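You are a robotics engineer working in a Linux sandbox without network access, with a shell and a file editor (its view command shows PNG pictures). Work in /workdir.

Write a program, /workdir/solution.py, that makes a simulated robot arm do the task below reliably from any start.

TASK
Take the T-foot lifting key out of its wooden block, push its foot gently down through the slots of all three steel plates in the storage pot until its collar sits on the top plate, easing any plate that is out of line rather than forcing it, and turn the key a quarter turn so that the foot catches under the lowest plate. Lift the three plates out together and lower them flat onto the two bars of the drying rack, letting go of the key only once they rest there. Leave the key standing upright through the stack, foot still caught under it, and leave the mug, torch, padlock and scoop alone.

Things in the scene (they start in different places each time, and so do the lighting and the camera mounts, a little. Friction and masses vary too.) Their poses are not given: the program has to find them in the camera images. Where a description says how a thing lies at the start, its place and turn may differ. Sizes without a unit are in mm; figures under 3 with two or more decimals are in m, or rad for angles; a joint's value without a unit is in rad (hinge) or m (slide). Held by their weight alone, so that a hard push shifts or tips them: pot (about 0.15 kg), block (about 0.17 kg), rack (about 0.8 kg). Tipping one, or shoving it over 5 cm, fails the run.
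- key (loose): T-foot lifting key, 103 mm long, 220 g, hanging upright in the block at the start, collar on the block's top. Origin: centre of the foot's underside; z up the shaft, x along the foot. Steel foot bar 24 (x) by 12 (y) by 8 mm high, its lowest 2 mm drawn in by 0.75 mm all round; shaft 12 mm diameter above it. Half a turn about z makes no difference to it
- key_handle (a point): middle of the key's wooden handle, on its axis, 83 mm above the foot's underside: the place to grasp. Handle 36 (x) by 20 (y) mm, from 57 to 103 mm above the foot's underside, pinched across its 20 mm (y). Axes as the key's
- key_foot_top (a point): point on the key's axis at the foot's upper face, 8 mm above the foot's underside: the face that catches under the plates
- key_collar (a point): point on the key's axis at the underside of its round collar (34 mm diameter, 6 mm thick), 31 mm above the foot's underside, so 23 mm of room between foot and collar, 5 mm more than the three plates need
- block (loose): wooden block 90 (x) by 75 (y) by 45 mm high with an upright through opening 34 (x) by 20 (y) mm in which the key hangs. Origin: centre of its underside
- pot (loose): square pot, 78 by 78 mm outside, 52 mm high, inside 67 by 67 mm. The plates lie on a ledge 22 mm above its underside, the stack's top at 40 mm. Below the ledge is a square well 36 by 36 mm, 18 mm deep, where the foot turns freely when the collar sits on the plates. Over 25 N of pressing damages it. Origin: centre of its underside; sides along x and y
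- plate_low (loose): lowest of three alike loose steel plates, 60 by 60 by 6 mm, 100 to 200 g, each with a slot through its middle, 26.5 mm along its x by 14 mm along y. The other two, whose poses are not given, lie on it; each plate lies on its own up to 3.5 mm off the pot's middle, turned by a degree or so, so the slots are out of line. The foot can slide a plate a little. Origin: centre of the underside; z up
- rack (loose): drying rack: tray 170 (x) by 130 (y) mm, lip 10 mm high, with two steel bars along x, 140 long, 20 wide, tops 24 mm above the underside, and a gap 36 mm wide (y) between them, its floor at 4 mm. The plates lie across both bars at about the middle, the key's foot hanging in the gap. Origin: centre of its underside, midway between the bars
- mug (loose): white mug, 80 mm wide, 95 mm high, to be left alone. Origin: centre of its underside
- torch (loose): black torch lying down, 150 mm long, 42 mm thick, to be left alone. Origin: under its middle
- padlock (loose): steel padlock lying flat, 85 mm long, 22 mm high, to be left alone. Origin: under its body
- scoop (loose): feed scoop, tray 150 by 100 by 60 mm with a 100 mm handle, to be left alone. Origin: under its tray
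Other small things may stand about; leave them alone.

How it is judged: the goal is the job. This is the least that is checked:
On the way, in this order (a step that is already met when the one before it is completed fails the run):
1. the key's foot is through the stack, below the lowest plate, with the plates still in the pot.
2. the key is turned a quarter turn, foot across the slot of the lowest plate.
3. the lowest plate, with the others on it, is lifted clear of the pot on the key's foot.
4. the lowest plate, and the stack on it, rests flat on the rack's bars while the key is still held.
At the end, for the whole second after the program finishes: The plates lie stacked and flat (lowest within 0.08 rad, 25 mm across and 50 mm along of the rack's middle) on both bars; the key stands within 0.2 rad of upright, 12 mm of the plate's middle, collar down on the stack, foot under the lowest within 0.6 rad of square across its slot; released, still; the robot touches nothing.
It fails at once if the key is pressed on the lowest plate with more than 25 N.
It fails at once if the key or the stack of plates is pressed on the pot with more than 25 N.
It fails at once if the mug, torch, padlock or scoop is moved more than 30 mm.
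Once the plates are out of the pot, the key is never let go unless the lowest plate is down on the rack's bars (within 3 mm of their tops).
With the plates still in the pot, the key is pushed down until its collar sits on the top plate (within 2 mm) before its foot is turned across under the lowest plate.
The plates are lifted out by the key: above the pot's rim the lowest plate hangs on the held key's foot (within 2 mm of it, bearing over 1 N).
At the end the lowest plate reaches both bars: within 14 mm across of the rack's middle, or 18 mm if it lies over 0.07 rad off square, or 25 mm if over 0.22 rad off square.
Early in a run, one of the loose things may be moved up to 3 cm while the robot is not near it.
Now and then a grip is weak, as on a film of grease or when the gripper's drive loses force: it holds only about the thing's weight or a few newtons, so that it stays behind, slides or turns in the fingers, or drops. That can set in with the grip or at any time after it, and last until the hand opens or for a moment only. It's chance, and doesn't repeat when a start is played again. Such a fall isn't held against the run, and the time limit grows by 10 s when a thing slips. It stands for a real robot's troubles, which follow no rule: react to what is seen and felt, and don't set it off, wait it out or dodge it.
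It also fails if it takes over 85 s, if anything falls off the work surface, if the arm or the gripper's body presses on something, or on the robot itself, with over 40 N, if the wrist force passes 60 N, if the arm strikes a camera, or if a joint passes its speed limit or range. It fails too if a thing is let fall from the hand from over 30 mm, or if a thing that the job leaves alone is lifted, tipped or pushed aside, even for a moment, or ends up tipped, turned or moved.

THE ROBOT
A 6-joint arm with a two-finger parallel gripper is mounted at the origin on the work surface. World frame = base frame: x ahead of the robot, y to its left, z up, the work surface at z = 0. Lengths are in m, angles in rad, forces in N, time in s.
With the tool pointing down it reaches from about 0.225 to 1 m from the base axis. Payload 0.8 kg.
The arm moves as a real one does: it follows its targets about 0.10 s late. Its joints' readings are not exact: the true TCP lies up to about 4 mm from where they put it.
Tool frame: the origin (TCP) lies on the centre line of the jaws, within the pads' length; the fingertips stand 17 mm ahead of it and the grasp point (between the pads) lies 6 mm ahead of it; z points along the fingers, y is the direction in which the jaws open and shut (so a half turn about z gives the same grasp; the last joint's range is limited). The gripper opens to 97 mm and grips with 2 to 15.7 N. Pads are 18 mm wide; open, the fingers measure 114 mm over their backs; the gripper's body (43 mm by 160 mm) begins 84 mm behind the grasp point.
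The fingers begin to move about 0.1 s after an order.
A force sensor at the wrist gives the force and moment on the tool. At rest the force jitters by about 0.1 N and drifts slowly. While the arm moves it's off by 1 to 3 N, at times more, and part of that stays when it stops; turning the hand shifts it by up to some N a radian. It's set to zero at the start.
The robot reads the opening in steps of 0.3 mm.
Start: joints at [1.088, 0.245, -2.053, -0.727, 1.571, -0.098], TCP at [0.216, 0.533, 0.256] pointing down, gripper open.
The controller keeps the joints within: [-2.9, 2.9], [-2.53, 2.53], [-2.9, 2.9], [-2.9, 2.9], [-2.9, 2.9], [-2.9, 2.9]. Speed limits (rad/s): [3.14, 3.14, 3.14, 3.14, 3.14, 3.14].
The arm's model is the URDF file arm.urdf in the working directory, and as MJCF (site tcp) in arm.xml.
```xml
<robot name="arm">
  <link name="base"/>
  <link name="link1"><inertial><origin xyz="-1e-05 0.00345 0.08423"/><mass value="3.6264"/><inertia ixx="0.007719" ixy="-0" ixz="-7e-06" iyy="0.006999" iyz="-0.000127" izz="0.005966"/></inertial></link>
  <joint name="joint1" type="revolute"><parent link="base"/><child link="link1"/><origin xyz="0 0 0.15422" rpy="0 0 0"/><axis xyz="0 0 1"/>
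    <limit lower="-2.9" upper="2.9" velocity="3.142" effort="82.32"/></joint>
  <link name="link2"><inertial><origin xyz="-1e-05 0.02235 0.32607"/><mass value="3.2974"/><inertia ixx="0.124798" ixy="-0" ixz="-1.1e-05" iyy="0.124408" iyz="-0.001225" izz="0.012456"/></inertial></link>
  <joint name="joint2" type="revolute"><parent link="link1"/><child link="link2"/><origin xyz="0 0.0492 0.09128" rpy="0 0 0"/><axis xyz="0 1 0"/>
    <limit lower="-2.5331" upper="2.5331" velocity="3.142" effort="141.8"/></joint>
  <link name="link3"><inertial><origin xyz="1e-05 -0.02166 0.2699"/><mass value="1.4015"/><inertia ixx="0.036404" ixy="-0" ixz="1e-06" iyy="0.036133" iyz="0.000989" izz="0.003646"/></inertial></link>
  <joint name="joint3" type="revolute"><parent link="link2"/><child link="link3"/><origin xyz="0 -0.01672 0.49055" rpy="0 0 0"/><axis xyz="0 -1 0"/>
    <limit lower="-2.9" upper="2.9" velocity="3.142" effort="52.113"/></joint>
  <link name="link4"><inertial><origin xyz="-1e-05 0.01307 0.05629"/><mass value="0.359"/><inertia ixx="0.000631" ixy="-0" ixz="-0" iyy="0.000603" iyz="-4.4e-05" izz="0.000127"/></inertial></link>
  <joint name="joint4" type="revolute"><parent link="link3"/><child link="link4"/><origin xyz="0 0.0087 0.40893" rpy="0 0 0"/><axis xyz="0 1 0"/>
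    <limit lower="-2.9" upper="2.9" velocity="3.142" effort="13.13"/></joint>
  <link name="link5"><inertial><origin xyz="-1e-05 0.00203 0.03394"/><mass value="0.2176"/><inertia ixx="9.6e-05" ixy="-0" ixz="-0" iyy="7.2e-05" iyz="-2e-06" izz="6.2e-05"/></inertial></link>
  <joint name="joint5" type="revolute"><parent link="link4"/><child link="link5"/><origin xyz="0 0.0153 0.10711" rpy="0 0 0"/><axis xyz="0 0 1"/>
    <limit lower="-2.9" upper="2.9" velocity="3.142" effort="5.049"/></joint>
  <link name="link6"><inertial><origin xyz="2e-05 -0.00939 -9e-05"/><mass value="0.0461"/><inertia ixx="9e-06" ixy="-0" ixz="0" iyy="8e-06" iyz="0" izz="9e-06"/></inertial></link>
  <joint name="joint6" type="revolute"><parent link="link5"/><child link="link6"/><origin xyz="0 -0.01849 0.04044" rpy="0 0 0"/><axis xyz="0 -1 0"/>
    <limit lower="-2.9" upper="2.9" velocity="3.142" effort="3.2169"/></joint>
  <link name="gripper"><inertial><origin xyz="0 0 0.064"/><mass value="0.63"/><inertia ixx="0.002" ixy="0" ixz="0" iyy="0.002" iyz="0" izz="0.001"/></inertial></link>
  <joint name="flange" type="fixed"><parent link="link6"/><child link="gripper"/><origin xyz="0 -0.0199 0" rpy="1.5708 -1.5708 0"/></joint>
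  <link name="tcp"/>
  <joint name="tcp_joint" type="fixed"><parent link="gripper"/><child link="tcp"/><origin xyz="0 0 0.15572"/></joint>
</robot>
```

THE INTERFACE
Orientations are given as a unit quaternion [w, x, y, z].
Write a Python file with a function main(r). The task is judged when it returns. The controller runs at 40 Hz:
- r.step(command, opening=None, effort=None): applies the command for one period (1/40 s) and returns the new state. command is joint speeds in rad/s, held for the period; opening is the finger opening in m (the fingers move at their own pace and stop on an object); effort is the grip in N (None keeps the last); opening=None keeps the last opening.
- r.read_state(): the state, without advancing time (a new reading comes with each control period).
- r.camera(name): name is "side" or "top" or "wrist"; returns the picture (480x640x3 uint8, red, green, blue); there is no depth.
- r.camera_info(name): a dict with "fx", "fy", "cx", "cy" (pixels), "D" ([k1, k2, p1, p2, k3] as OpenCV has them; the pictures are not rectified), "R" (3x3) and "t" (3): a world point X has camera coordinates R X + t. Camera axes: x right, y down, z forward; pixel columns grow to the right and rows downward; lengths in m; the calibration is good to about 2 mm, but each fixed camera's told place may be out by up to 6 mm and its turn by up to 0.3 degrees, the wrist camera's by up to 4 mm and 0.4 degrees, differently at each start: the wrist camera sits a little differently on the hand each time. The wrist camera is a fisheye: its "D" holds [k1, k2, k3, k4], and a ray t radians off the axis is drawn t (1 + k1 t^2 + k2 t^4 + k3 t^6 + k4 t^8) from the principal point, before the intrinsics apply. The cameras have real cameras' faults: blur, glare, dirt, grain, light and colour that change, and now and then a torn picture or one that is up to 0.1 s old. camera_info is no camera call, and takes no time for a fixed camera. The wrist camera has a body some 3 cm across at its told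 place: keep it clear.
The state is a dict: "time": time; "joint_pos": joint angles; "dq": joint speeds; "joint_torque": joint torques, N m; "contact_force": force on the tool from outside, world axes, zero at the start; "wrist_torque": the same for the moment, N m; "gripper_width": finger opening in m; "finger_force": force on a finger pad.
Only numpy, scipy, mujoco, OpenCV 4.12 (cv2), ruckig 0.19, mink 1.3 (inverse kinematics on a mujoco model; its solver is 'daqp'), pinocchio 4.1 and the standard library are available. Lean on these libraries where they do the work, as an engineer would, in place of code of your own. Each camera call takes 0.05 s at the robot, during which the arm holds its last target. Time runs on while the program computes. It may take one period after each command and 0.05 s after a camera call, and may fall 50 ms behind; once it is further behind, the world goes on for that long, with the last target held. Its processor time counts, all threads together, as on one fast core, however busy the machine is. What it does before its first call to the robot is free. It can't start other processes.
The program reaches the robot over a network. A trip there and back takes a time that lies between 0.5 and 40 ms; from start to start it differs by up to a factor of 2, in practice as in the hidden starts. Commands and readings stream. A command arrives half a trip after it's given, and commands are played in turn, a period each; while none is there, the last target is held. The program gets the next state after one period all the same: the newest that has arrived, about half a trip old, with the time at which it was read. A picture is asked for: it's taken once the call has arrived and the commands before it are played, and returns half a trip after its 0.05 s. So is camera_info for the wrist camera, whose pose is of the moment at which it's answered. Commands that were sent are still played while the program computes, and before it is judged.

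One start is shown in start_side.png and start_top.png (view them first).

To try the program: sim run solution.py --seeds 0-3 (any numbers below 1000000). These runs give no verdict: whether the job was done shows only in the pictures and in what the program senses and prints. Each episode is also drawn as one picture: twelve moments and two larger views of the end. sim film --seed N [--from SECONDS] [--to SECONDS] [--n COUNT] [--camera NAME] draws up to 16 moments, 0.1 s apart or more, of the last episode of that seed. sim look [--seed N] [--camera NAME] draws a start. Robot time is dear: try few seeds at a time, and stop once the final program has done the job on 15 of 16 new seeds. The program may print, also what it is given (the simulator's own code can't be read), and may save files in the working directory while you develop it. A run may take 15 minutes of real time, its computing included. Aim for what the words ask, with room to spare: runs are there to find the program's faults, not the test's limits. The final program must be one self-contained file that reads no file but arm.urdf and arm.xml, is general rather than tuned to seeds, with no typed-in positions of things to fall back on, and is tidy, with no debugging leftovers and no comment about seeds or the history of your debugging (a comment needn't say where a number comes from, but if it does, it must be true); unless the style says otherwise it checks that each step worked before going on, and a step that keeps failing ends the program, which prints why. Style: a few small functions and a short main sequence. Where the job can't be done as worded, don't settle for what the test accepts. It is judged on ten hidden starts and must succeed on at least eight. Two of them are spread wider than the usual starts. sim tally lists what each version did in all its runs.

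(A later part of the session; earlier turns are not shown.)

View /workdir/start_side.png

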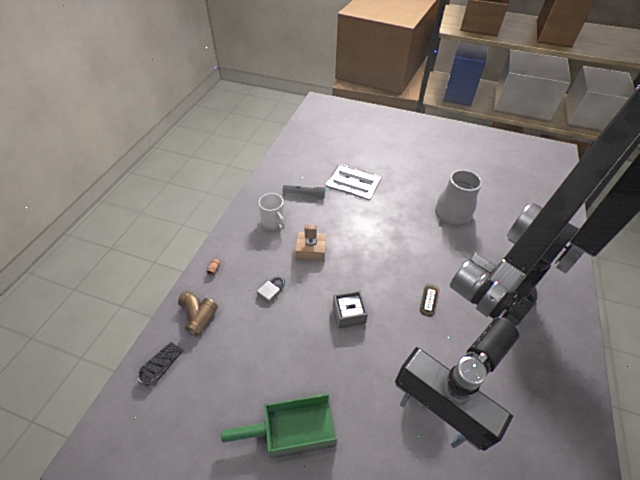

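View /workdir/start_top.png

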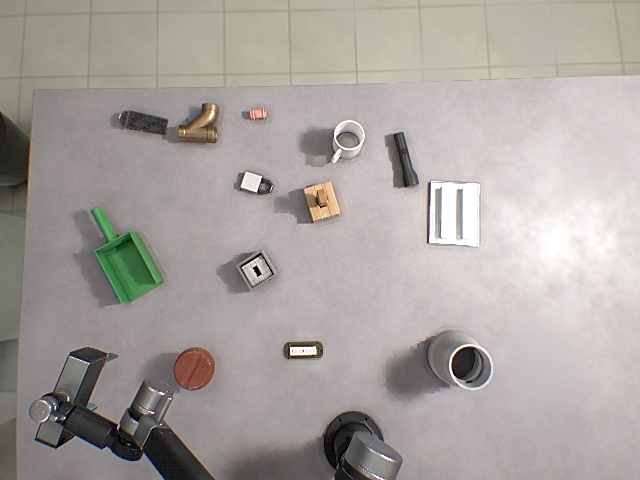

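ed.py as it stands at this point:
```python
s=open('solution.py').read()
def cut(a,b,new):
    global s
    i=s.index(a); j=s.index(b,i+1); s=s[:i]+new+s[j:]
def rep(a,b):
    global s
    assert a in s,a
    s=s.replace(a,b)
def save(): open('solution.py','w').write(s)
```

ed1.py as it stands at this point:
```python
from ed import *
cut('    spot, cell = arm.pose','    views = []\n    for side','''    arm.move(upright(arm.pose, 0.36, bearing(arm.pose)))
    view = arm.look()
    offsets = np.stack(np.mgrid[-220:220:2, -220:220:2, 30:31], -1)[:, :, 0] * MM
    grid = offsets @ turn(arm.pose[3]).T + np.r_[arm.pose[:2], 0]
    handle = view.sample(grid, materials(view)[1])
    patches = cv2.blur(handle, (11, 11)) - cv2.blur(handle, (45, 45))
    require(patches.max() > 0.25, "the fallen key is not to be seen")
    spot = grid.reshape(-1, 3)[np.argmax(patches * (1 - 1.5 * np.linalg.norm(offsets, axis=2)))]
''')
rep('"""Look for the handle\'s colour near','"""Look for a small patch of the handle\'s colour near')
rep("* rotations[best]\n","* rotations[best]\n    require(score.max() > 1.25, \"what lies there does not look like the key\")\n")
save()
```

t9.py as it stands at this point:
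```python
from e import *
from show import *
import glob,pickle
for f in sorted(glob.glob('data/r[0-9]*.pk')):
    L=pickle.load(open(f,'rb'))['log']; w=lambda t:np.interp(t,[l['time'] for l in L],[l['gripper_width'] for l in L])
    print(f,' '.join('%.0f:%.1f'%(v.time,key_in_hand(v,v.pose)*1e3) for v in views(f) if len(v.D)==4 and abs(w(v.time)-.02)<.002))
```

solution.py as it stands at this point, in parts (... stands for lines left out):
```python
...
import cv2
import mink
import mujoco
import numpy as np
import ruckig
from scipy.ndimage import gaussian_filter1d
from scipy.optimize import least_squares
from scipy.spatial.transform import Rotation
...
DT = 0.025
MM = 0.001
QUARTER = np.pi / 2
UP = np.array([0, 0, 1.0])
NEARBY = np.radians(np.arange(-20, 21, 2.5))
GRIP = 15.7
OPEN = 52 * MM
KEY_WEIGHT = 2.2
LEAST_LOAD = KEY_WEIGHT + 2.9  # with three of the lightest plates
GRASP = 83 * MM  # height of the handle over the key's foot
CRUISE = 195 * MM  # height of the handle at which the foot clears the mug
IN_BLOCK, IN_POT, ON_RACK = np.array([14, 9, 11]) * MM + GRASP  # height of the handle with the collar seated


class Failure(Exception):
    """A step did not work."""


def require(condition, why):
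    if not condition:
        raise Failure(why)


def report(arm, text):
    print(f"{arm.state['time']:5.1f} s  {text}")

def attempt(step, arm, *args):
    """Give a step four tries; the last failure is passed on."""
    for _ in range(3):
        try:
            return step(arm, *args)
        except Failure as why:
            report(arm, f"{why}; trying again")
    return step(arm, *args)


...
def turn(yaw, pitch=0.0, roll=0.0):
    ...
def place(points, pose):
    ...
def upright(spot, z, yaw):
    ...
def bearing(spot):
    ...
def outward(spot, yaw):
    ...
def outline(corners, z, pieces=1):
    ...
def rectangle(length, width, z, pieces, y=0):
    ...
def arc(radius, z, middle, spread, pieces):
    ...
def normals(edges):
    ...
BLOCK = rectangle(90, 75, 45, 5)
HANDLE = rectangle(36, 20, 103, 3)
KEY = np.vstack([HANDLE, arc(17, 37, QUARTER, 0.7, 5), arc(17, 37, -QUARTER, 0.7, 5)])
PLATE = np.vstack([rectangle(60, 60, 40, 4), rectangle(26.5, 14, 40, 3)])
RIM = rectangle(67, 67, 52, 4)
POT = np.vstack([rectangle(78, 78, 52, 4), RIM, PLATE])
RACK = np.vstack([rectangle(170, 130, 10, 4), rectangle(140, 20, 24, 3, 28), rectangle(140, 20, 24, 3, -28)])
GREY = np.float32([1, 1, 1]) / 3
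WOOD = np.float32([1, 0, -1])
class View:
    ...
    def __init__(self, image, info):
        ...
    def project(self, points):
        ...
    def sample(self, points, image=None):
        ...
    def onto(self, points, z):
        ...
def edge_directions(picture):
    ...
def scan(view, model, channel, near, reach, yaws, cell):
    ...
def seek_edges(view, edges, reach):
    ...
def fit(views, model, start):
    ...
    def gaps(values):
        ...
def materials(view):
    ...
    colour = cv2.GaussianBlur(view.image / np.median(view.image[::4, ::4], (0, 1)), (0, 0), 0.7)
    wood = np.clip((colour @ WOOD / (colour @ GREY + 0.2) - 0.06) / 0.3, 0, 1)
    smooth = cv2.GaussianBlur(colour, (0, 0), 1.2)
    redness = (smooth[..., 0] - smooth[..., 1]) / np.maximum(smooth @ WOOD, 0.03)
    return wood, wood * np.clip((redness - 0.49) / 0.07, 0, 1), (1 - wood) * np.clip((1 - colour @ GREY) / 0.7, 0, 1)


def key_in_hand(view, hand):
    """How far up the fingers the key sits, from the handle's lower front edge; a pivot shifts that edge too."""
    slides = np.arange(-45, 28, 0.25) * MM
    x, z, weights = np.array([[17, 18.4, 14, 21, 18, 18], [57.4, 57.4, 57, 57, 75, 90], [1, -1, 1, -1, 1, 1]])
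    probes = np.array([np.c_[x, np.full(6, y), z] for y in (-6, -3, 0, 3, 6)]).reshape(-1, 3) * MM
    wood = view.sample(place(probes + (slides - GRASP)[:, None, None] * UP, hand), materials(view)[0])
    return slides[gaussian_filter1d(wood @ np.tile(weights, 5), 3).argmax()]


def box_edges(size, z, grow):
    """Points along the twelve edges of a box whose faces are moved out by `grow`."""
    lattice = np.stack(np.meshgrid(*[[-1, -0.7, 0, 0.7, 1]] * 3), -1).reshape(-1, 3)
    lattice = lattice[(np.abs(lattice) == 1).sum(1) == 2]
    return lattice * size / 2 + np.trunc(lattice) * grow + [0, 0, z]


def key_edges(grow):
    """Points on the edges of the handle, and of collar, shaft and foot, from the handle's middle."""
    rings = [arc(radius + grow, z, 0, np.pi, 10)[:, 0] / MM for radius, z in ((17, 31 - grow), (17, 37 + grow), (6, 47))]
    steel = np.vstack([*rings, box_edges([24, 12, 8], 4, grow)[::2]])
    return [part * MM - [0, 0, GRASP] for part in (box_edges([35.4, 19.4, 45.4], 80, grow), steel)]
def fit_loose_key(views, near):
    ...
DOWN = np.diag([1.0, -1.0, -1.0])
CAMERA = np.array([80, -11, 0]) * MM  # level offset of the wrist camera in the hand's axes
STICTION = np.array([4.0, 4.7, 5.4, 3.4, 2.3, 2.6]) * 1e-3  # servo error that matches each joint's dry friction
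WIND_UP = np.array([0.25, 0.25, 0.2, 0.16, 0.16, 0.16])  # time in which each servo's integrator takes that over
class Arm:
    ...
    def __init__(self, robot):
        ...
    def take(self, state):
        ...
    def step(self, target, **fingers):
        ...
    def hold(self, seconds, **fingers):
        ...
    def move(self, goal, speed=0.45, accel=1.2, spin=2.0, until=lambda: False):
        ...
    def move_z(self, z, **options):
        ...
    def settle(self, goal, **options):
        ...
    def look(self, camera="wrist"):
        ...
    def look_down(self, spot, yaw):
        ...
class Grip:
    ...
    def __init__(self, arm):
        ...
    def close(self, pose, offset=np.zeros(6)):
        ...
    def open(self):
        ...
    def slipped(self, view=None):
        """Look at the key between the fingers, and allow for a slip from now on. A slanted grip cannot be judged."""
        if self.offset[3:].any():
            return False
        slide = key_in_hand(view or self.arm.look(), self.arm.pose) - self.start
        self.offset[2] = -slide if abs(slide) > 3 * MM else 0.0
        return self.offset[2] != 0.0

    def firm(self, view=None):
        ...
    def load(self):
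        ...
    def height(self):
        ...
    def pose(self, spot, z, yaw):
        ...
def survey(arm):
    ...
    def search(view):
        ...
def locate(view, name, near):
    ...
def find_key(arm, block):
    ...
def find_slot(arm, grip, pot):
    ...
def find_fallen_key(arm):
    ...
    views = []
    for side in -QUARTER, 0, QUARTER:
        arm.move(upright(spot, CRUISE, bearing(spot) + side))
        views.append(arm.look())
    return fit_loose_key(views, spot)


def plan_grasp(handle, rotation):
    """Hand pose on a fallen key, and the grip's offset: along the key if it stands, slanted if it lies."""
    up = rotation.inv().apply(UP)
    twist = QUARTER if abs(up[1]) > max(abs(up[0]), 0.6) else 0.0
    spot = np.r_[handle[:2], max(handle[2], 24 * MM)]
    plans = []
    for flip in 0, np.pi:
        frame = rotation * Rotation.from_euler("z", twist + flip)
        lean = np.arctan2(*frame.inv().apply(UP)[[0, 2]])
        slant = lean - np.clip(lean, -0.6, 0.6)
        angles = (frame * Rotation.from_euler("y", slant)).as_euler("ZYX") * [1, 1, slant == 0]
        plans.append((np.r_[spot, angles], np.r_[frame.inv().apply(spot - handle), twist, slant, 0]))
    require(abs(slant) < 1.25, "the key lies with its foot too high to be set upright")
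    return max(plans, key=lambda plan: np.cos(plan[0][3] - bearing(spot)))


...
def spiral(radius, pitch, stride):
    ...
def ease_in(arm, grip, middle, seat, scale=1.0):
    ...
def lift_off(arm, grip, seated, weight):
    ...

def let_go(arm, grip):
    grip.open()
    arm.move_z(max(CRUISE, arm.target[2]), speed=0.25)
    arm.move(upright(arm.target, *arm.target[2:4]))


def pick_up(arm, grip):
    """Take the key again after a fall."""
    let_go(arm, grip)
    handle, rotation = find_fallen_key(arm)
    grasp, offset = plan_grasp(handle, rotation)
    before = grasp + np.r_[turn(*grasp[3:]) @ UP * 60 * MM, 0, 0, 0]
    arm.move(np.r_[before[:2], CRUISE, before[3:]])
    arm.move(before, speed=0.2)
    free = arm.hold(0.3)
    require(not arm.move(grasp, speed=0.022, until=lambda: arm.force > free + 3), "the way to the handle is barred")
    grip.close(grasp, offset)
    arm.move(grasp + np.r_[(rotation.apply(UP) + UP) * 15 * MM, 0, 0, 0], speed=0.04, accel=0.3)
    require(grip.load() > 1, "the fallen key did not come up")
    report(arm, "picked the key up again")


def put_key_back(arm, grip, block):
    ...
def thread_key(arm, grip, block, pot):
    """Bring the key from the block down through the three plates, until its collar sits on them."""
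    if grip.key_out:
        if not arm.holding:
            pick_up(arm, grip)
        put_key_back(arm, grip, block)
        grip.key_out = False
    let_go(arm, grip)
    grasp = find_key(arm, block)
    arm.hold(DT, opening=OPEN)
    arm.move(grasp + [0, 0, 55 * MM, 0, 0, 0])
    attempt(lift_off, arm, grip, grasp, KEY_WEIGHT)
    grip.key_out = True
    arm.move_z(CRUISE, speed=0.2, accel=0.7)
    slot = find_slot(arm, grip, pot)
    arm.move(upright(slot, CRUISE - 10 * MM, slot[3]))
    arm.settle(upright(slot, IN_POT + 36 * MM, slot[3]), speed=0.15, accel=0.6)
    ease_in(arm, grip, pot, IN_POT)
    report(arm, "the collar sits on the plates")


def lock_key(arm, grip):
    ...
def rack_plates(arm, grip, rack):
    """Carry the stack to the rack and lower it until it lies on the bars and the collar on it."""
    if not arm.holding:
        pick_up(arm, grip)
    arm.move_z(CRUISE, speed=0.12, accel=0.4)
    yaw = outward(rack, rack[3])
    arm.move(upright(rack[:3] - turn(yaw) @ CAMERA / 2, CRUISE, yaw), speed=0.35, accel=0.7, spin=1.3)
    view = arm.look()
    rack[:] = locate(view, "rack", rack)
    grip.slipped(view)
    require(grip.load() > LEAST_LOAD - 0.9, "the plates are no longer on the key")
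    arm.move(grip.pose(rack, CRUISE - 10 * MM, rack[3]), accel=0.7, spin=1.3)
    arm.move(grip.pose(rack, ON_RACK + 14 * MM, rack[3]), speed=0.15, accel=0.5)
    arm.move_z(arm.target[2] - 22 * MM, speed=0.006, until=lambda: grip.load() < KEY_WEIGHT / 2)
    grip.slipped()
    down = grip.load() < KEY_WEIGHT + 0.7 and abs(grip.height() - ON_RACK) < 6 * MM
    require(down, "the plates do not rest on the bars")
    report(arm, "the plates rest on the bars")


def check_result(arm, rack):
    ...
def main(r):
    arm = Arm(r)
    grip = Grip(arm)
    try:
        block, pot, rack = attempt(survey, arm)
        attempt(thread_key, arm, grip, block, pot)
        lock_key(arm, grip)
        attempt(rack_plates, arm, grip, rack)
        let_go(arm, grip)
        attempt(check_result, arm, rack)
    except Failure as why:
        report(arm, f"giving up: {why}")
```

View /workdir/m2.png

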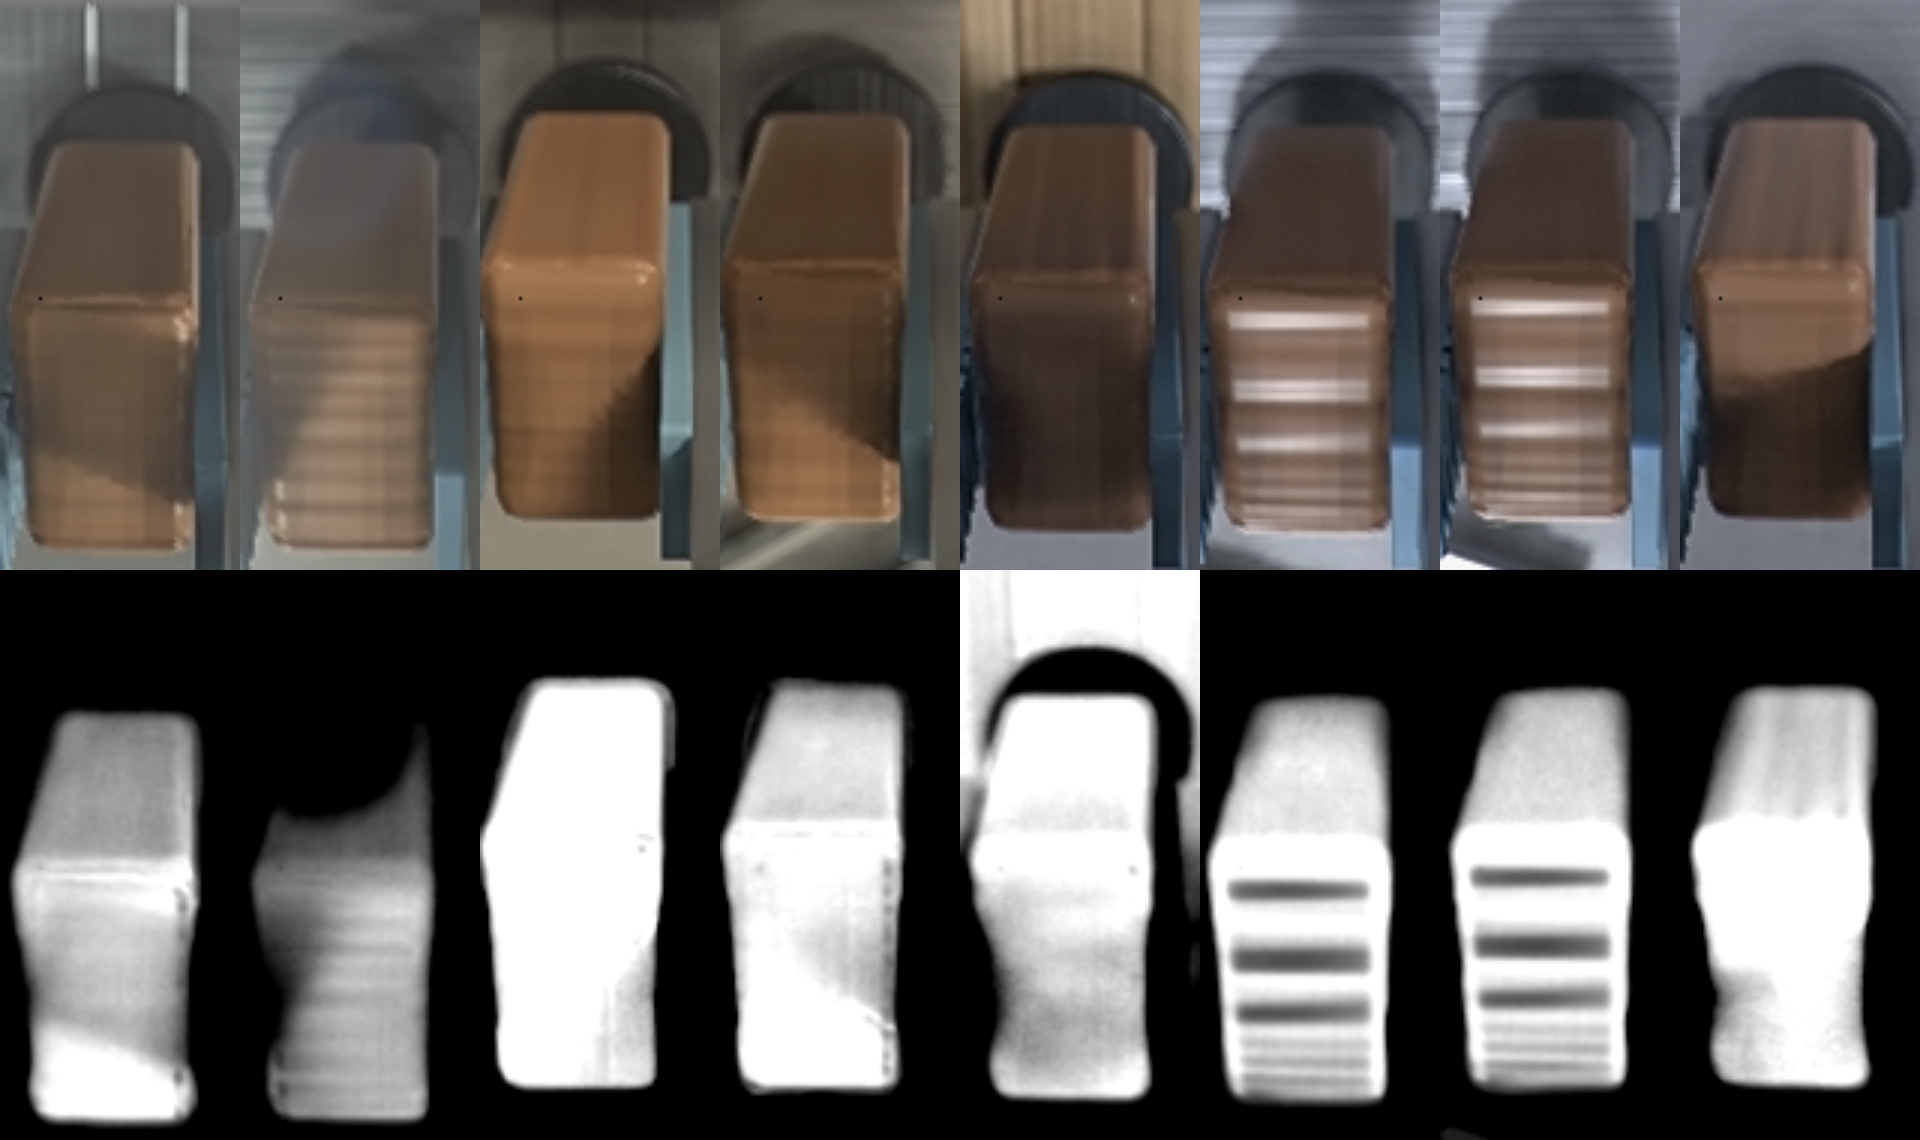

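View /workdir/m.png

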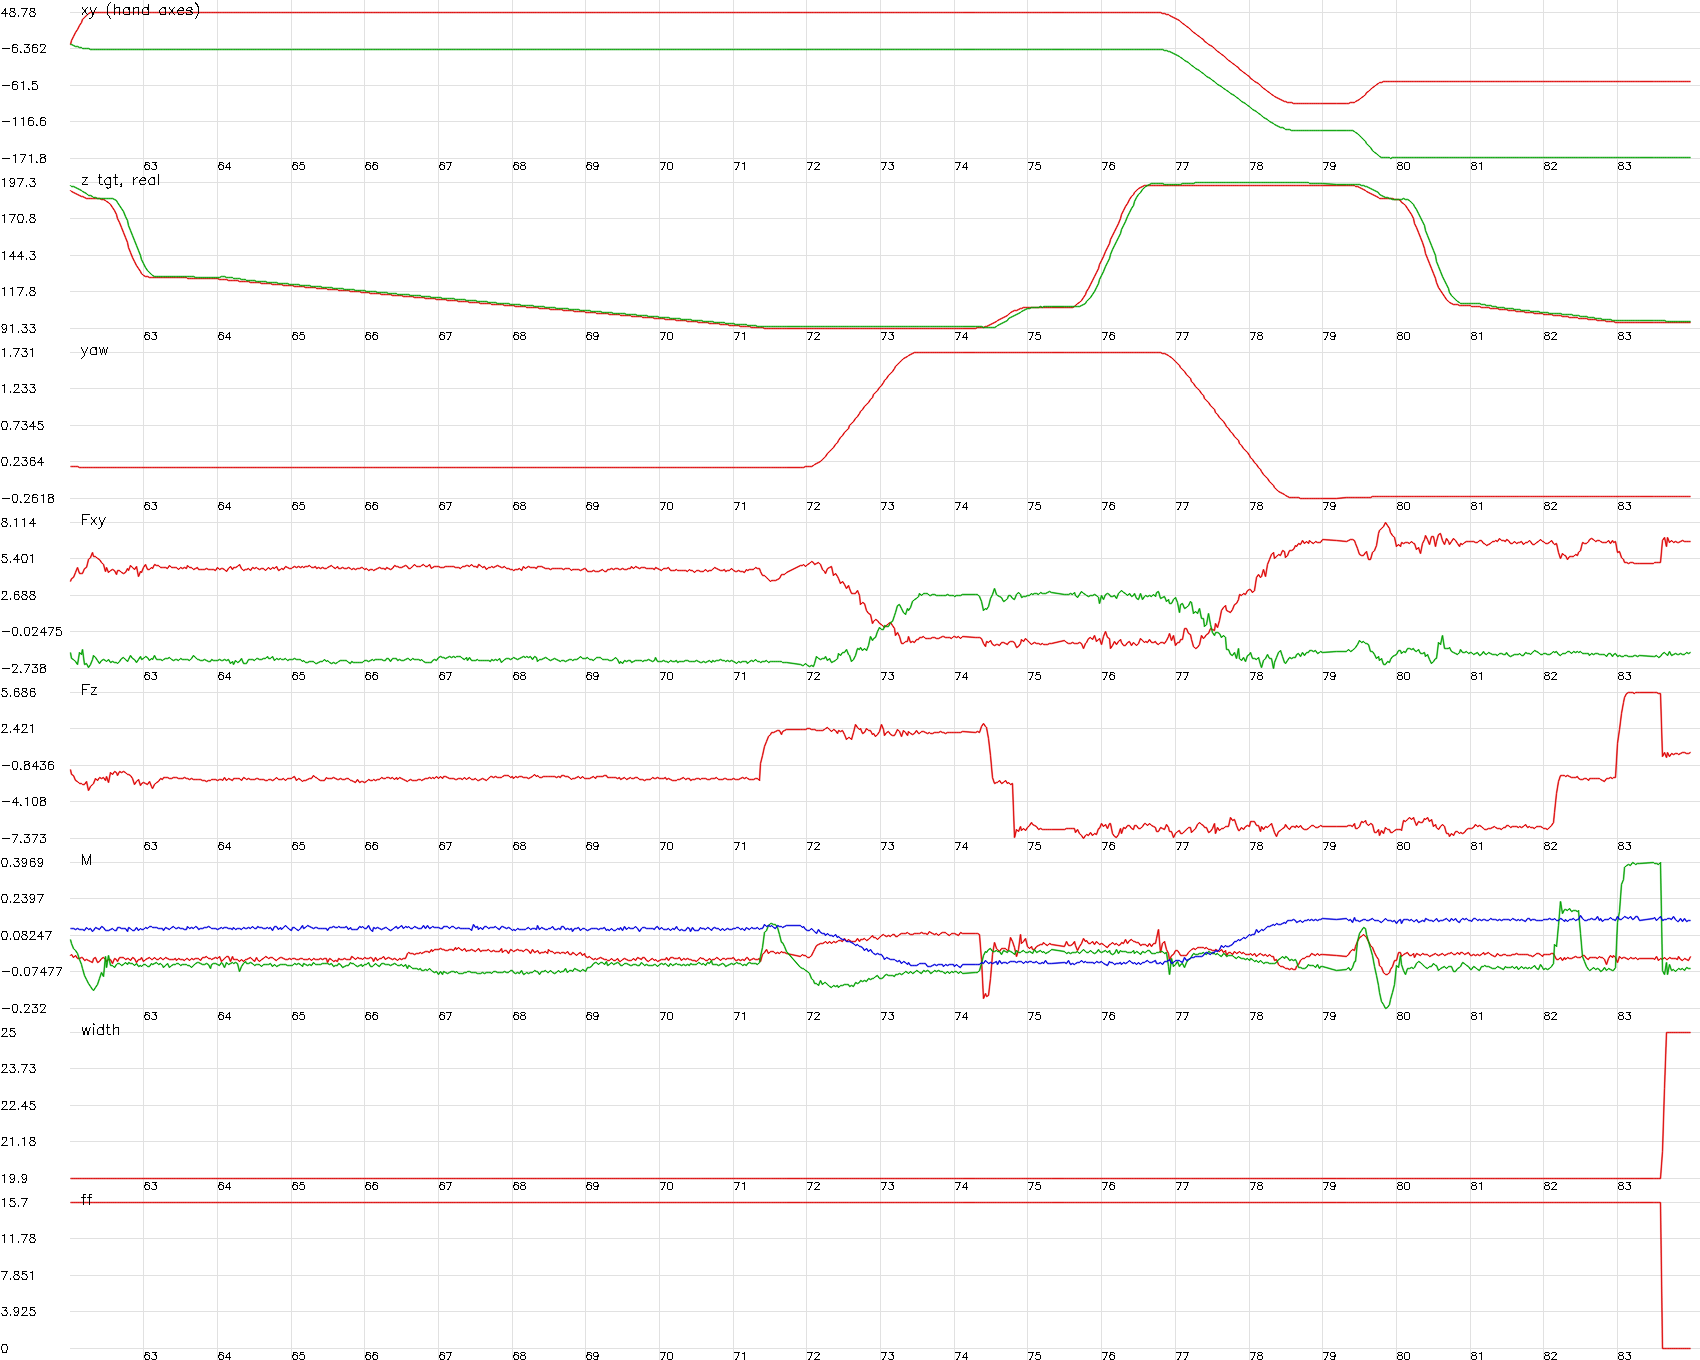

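```bash
cd /workdir; cat > ed1.py <<'E'
from ed import *
cut('def key_in_hand','def box_edges','''def key_in_hand(view, hand):
    """How far up the fingers the key sits, from the two ends of the handle's outline and the wood between."""
    slides, wood = np.arange(-45, 28, 0.25) * MM, materials(view)[0]

    def at(x, z, image=None):
        probes = np.array([[x, y, z] for y in range(-6, 7, 2)]) * MM + (slides - GRASP)[:, None, None] * UP
        return view.sample(place(probes, hand), image).mean(1)

    score = 0.3 * (at(14, 57, wood) - at(21, 57, wood) + at(18, 80, wood) + at(-14, 103, wood) - at(-21, 103, wood))
    for step in at(17, 57.4) - at(18.4, 57.4), at(-16.8, 102.5) - at(-18.2, 102.5):
        contrast = np.sqrt(np.maximum(step @ WOOD, 0) * np.linalg.norm(step, axis=1))
        score += contrast / (contrast + 8)
    return slides[gaussian_filter1d(score, 3).argmax()]


''')
rep("> 3 * MM else","> 2.5 * MM else")
rep('''.as_euler("ZYX") * [1, 1, slant == 0]''','''.as_euler("ZYX") * [1, 1, handle[2] > 24 * MM]''')
rep('''def require(condition, why):
    if not condition:
        raise Failure(why)''','''class Hopeless(Exception):
    """A step did not work, and trying again would only knock things about."""


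def require(condition, why, otherwise=Failure):
    if not condition:
        raise otherwise(why)''')
rep('too high to be set upright")','too high to be set upright", Hopeless)')
rep('''    require(not arm.move(grasp, speed=0.022, until=lambda: arm.force > free + 3), "the way to the handle is barred")
''','''    if arm.move(grasp, speed=0.022, until=lambda: arm.force > free + 3):
        let_go(arm, grip)
        raise Hopeless("something bars the way to the fallen key's handle")
''')
rep('"the plates are no longer on the key")','"the plates are no longer on the key", Hopeless)')
rep('''    except Failure as why:
        report(arm, f"giving''','''    except (Failure, Hopeless) as why:
        report(arm, f"giving''')
rep('def pick_up(arm, grip):','def pick_up(arm, grip, with_plates=False):')
rep('''plan_grasp(handle, rotation)
    before''','''plan_grasp(handle, rotation)
    require(not with_plates or abs(offset[4]) < 0.5, "the stack has fallen on its side", Hopeless)
    before''')
rep('''        pick_up(arm, grip)
    arm.move_z(CRUISE, speed=0.12''','''        pick_up(arm, grip, with_plates=True)
    arm.move_z(CRUISE, speed=0.12''')
save()
E
python3 ed1.py; cp solution.py e.py; python3 t9.py; sed -n '/^class Grip/,$p' solution.py
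```

```text
data/r1070.pk 10:-1.0 11:-0.8 13:-0.5 25:-0.8 28:-0.8 30:-1.2 31:-6.8 34:-1.0 35:-1.0
data/r1856.pk 10:-1.5 11:-1.5 13:-1.2 25:-1.5 27:-2.0 29:-2.0
data/r1937.pk 11:-2.3 12:-16.2 15:-1.5 16:-1.5 19:0.0 38:-2.8 43:-2.5 48:-2.5 58:-2.5 59:-2.3 62:-2.0 72:-2.3 74:-2.3 76:-4.8 79:-4.8 83:-5.0
data/r2384.pk 11:-2.8 12:-2.5 49:-3.0 51:-3.0 54:-3.0 66:-3.0
data/r2490.pk 11:-3.5 13:-3.0 15:-3.5 15:-3.5 18:-3.5 31:-3.5
data/r2788.pk 11:-2.5 12:-2.3
data/r3925.pk 11:-2.3 12:-2.3
data/r4076.pk 10:-1.0 11:-1.0 13:-0.8 26:-1.0 28:-1.0 30:-1.0
data/r4743.pk 11:-1.2 12:-5.5 16:-1.5 17:-1.2 20:-1.0 32:-1.2 35:-1.5 37:-1.0 38:-1.0
data/r6159.pk 10:-3.3 11:-3.3
data/r6264.pk 10:-5.8 11:-5.8
data/r7294.pk 10:-1.8 12:-1.5
data/r7725.pk 10:-3.3 11:-15.5 17:-2.8 18:-15.5
data/r7729.pk 9:-4.8 11:-4.2
data/r7813.pk 12:-4.8 13:-4.5 16:-4.5 27:-4.8 29:-4.2 30:-4.5
data/r8318.pk 11:-2.0 12:-2.0 15:-1.2 28:-1.5 30:-0.8 31:-0.8
data/r8757.pk 10:-6.8 12:-6.5 13:-6.5 25:-6.8 27:-6.0 28:-7.5 32:-6.5 34:-6.8 36:-6.8
data/r9395.pk 10:0.0 11:0.0 13:0.0 26:0.0 28:0.0 29:0.0 33:0.2 34:0.0 37:0.0
data/r9744.pk 11:-1.0
class Grip:
    """The hold on the key: how the hand sits on it, and what has slipped since the grasp."""

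    def __init__(self, arm):
        self.arm = arm
        self.key_out = False  # whether the key has left the block
        self.empty = 0.0  # force reading without the key
        self.start = 0.0  # how far up the fingers the key sat at the grasp
        self.offset = np.zeros(6)  # pose of the hand against the upright key

    def close(self, pose, offset=np.zeros(6)):
        self.arm.settle(pose, speed=0.2)
        self.empty = self.arm.hold(0.2)
        self.arm.hold(0.35, opening=0.0, effort=GRIP)
        self.start, self.offset = key_in_hand(self.arm.look(), self.arm.pose), offset.copy()
        self.arm.holding = abs(self.arm.state["gripper_width"] / MM - (36 if offset[3] else 20)) < 3
        require(self.arm.holding, "the fingers did not close on the handle")

    def open(self):
        self.arm.holding = False
        if self.arm.state["gripper_width"] < OPEN - 3 * MM:
            self.arm.hold(0.5, opening=OPEN)

    def slipped(self, view=None):
        """Look at the key between the fingers, and allow for a slip from now on. A slanted grip cannot be judged."""
        if self.offset[3:].any():
            return False
        slide = key_in_hand(view or self.arm.look(), self.arm.pose) - self.start
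        self.offset[2] = -slide if abs(slide) > 2.5 * MM else 0.0
        return self.offset[2] != 0.0

    def firm(self, view=None):
        return not self.slipped(view) and self.arm.state["finger_force"] > 0.75 * GRIP

    def load(self):
        """The weight that hangs on the hand; negative when the hand pushes down."""
        return self.empty - self.arm.force

    def height(self):
        """The height of the key's handle."""
        return self.arm.pose[2] - self.offset[2]

    def pose(self, spot, z, yaw):
        """The hand pose that holds the key upright over a spot. A slanted hand leans away from the robot."""
        yaw, pitch = outward(spot, yaw + self.offset[3]) - bearing(spot), self.offset[4]
        if pitch < -0.5:
            yaw = np.clip(yaw - np.copysign(np.pi, yaw), -2.85, 2.85)
        yaw += bearing(spot)
        return upright(spot, z, yaw) + np.r_[turn(yaw) @ self.offset[:3], 0, pitch, 0]


# ---------------------------------------------------------------- finding things


def survey(arm):
    """Rough poses of block, pot and rack from the top camera, helped by the wrist's if that is unclear."""
    middle, reach, yaws = np.array([0.55, 0, 0]), np.array([0.3, 0.52]), np.radians(np.arange(-90, 90, 5))

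    def search(view):
        return [scan(view, model, channel, middle, reach, yaws, 2.5 * MM)
                for model, channel in ((BLOCK, WOOD), (POT, GREY), (RACK, GREY))]

    found = search(arm.look("top"))
    if min(score for _, score in found) < 0.5:
        arm.move(upright(middle, 0.45, 0))
        found = [max(pair, key=lambda match: match[1]) for pair in zip(found, search(arm.look()))]
    require(min(score for _, score in found) > 0.35, "block, pot and rack are not all to be seen")
    return [pose for pose, _ in found]


def locate(view, name, near):
    """Exact pose of a thing that may have been moved a little from where it was seen."""
    model, channel, cell = {"block": (BLOCK, WOOD, 1.3), "top plate": (PLATE, GREY, 1), "rack": (RACK, GREY, 1.6)}[name]
    pose, score = scan(view, model, channel, near, 52 * MM, near[3] + np.r_[NEARBY, NEARBY + QUARTER], cell * MM)
    pose, agreement = fit([view], model, pose)
    require(score > 0.35 and agreement > 0.45, f"the wrist camera does not show the {name}")
    return np.r_[pose[:3], outward(pose, pose[3])]


def find_key(arm, block):
    """The grasp on the key in the block. The difference of two opposite views is the wrist camera's offset."""
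    views, seen = [], [block]
    for yaw in bearing(block) + QUARTER, bearing(block) - QUARTER:
        views.append(arm.look_down(seen[-1], yaw))
        seen.append(locate(views[-1], "block", seen[-1]))
    error = (seen[1] - seen[2])[:3] / 2
    block[:] = seen[2] + np.r_[error, 0]
    require(np.linalg.norm(error) < 8 * MM, "the block moved between two pictures")
    views[0].centre -= error
    views[1].centre += error
    arm.mount += turn(yaw).T @ error
    key, _ = scan(views[1], KEY, GREY, np.r_[block[:2], IN_BLOCK - GRASP], 7 * MM, block[3] + NEARBY, 0.5 * MM)
    key, agreement = fit(views, KEY, key)
    require(agreement > 0.5, "the key is not seen in the block")
    return upright(key, IN_BLOCK, key[3])


def find_slot(arm, grip, pot):
    """Pose of the top plate's slot; brings the pot's pose up to date as well."""
    for _ in range(2):
        view = arm.look_down(pot, outward(pot, pot[3]))
        slot = locate(view, "top plate", pot)
        from_above = np.linalg.norm(slot[:2] - pot[:2]) < 18 * MM
        pot[:], _ = fit([view], RIM, scan(view, RIM, GREY, slot, 5 * MM, [slot[3]], 0.5 * MM)[0])
        if from_above:
            break
    require(grip.firm(view), "the grip gave way on the way to the pot")
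    return np.r_[slot[:3], (slot[3] + pot[3]) / 2]


def find_fallen_key(arm):
    """Look for a small patch of the handle's colour near where it was lost, then fit the key from three sides."""
    arm.move(upright(arm.pose, 0.36, bearing(arm.pose)))
    view = arm.look()
    offsets = np.stack(np.mgrid[-220:220:2, -220:220:2, 30:31], -1)[:, :, 0] * MM
    grid = offsets @ turn(arm.pose[3]).T + np.r_[arm.pose[:2], 0]
    handle = view.sample(grid, materials(view)[1])
    patches = cv2.blur(handle, (11, 11)) - cv2.blur(handle, (45, 45))
    require(patches.max() > 0.25, "the fallen key is not to be seen")
    spot = grid.reshape(-1, 3)[np.argmax(patches * (1 - 1.5 * np.linalg.norm(offsets, axis=2)))]
    views = []
    for side in -QUARTER, 0, QUARTER:
        arm.move(upright(spot, CRUISE, bearing(spot) + side))
        views.append(arm.look())
    return fit_loose_key(views, spot)


def plan_grasp(handle, rotation):
    """Hand pose on a fallen key, and the grip's offset: along the key if it stands, slanted if it lies."""
    up = rotation.inv().apply(UP)
    twist = QUARTER if abs(up[1]) > max(abs(up[0]), 0.6) else 0.0
    spot = np.r_[handle[:2], max(handle[2], 24 * MM)]
    plans = []
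    for flip in 0, np.pi:
        frame = rotation * Rotation.from_euler("z", twist + flip)
        lean = np.arctan2(*frame.inv().apply(UP)[[0, 2]])
        slant = lean - np.clip(lean, -0.6, 0.6)
        angles = (frame * Rotation.from_euler("y", slant)).as_euler("ZYX") * [1, 1, handle[2] > 24 * MM]
        plans.append((np.r_[spot, angles], np.r_[frame.inv().apply(spot - handle), twist, slant, 0]))
    require(abs(slant) < 1.25, "the key lies with its foot too high to be set upright", Hopeless)
    return max(plans, key=lambda plan: np.cos(plan[0][3] - bearing(spot)))


# ---------------------------------------------------------------- the steps


def spiral(radius, pitch, stride):
    """Evenly spaced offsets along a spiral, out to a radius and back in."""
    angles = np.sqrt(4 * np.pi / pitch * np.arange(0, np.pi * radius ** 2 / pitch, stride))
    out = pitch * angles / (2 * np.pi) * np.exp(1j * angles)
    both = np.r_[out, np.conj(out[::-1]) * np.exp(2j * angles[-1])]
    return np.c_[both.real, both.imag]


def ease_in(arm, grip, middle, seat, scale=1.0):
    """Lower the key with 3 N until its collar sits. Where the foot is held up, slide it round the middle."""
    free, stride = arm.hold(0.25), scale * 7 * MM * DT
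    path = middle[:2] + spiral(scale * 4.2 * MM, scale * 1.6 * MM, stride)
    target, level, index, searched = arm.target.copy(), np.inf, 0, 0
    for _ in range(round(30 / DT)):
        press, above = arm.force - free, grip.height() - seat
        if above < -6 * MM or (above < 5 * MM and press > 2.2):
            grip.slipped()
            require(grip.height() > seat - 6 * MM, "the collar met nothing")
            if press > 2.2 and grip.height() < seat + 5 * MM:
                return
        elif above > 5 * MM and press > 1.0:
            if above < level - 4 * MM:
                level, index = above, 0
            way = path[index] - target[:2]
            target[:2] += way * stride / max(np.linalg.norm(way), stride)
            index += int(np.linalg.norm(way) < 1.5 * stride)
            require(index < len(path), "the foot finds no way through")
            searched += 1
            if searched % 120 == 0 and grip.slipped():
                require(grip.height() < seat + 5 * MM, "the key slips in the fingers")
        target[2] -= np.clip((3.0 - press) * 1.7, -10, 5) * (scale if press < 1.0 else 1) * MM * DT
        arm.step(target)
    raise Failure("the collar does not come down")


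def lift_off(arm, grip, seated, weight):
    """Lift a little, to see that the grip holds and the weight is there. A doubtful grip is taken afresh."""
    if not (arm.holding and arm.pose[2] < seated[2] + 8 * MM and grip.firm()):
        if arm.holding and grip.load() > 1:
            arm.move_z(seated[2], speed=0.008, until=lambda: grip.load() < 1)
        grip.open()
        grip.close(seated)
    arm.move_z(seated[2] + 14 * MM, speed=0.03, accel=0.3)
    require(grip.firm(), "the grip gave way at the lift")
    require(grip.load() > weight - 0.9, "too little weight hangs on the hand")


def let_go(arm, grip):
    grip.open()
    arm.move_z(max(CRUISE, arm.target[2]), speed=0.25)
    arm.move(upright(arm.target, *arm.target[2:4]))


def pick_up(arm, grip, with_plates=False):
    """Take the key again after a fall."""
    let_go(arm, grip)
    handle, rotation = find_fallen_key(arm)
    grasp, offset = plan_grasp(handle, rotation)
    require(not with_plates or abs(offset[4]) < 0.5, "the stack has fallen on its side", Hopeless)
    before = grasp + np.r_[turn(*grasp[3:]) @ UP * 60 * MM, 0, 0, 0]
    arm.move(np.r_[before[:2], CRUISE, before[3:]])
    arm.move(before, speed=0.2)
    free = arm.hold(0.3)
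    if arm.move(grasp, speed=0.022, until=lambda: arm.force > free + 3):
        let_go(arm, grip)
        raise Hopeless("something bars the way to the fallen key's handle")
    grip.close(grasp, offset)
    arm.move(grasp + np.r_[(rotation.apply(UP) + UP) * 15 * MM, 0, 0, 0], speed=0.04, accel=0.3)
    require(grip.load() > 1, "the fallen key did not come up")
    report(arm, "picked the key up again")


def put_key_back(arm, grip, block):
    """Hang the key in the block again, for a fresh grip."""
    arm.move_z(CRUISE + max(grip.offset[2], 0), speed=0.1, accel=0.3)
    over = grip.pose(block, CRUISE, block[3])
    arm.move(over * [1, 1, 1, 1, 0, 0], accel=0.7)
    arm.move(over, spin=1.2)
    grip.slipped()
    arm.settle(grip.pose(block, IN_BLOCK + 39 * MM, block[3]), speed=0.15, accel=0.5)
    ease_in(arm, grip, arm.target, IN_BLOCK, scale=2.4)


def thread_key(arm, grip, block, pot):
    """Bring the key from the block down through the three plates, until its collar sits on them."""
    if grip.key_out:
        if not arm.holding:
            pick_up(arm, grip)
        put_key_back(arm, grip, block)
        grip.key_out = False
    let_go(arm, grip)
    grasp = find_key(arm, block)
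    arm.hold(DT, opening=OPEN)
    arm.move(grasp + [0, 0, 55 * MM, 0, 0, 0])
    attempt(lift_off, arm, grip, grasp, KEY_WEIGHT)
    grip.key_out = True
    arm.move_z(CRUISE, speed=0.2, accel=0.7)
    slot = find_slot(arm, grip, pot)
    arm.move(upright(slot, CRUISE - 10 * MM, slot[3]))
    arm.settle(upright(slot, IN_POT + 36 * MM, slot[3]), speed=0.15, accel=0.6)
    ease_in(arm, grip, pot, IN_POT)
    report(arm, "the collar sits on the plates")


def lock_key(arm, grip):
    """A quarter turn, to the side where the wrist has room, and a first lift inside the pot."""
    yaw = arm.target[3] + np.copysign(QUARTER, bearing(arm.target) - arm.target[3])
    arm.move(upright(arm.target, arm.target[2], yaw), spin=1.3)
    arm.hold(0.2)
    require(abs(arm.pose[3] - yaw) < 0.05 and arm.state["gripper_width"] < 23 * MM, "the key did not turn")
    attempt(lift_off, arm, grip, upright(arm.pose, IN_POT, yaw), LEAST_LOAD)
    report(arm, f"key and plates hang on the hand with {grip.load():.1f} N")


def rack_plates(arm, grip, rack):
    """Carry the stack to the rack and lower it until it lies on the bars and the collar on it."""
    if not arm.holding:
        pick_up(arm, grip, with_plates=True)
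    arm.move_z(CRUISE, speed=0.12, accel=0.4)
    yaw = outward(rack, rack[3])
    arm.move(upright(rack[:3] - turn(yaw) @ CAMERA / 2, CRUISE, yaw), speed=0.35, accel=0.7, spin=1.3)
    view = arm.look()
    rack[:] = locate(view, "rack", rack)
    grip.slipped(view)
    require(grip.load() > LEAST_LOAD - 0.9, "the plates are no longer on the key", Hopeless)
    arm.move(grip.pose(rack, CRUISE - 10 * MM, rack[3]), accel=0.7, spin=1.3)
    arm.move(grip.pose(rack, ON_RACK + 14 * MM, rack[3]), speed=0.15, accel=0.5)
    arm.move_z(arm.target[2] - 22 * MM, speed=0.006, until=lambda: grip.load() < KEY_WEIGHT / 2)
    grip.slipped()
    down = grip.load() < KEY_WEIGHT + 0.7 and abs(grip.height() - ON_RACK) < 6 * MM
    require(down, "the plates do not rest on the bars")
    report(arm, "the plates rest on the bars")


def check_result(arm, rack):
    view = arm.look_down(rack, rack[3])
    rack = locate(view, "rack", rack)
    key, score = scan(view, HANDLE, WOOD, np.r_[rack[:2], ON_RACK - GRASP], 25 * MM, rack[3] + NEARBY, 0.7 * MM)
    along, across, _ = turn(rack[3]).T @ (key - rack)[:3] / MM
    require(score > 0.5 and abs(across) < 10, "the key does not stand in the middle of the rack")
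    report(arm, f"done: the key stands {along:.1f} mm along and {across:.1f} mm across from the rack's middle")


def main(r):
    arm = Arm(r)
    grip = Grip(arm)
    try:
        block, pot, rack = attempt(survey, arm)
        attempt(thread_key, arm, grip, block, pot)
        lock_key(arm, grip)
        attempt(rack_plates, arm, grip, rack)
        let_go(arm, grip)
        attempt(check_result, arm, rack)
    except (Failure, Hopeless) as why:
        report(arm, f"giving up: {why}")
```

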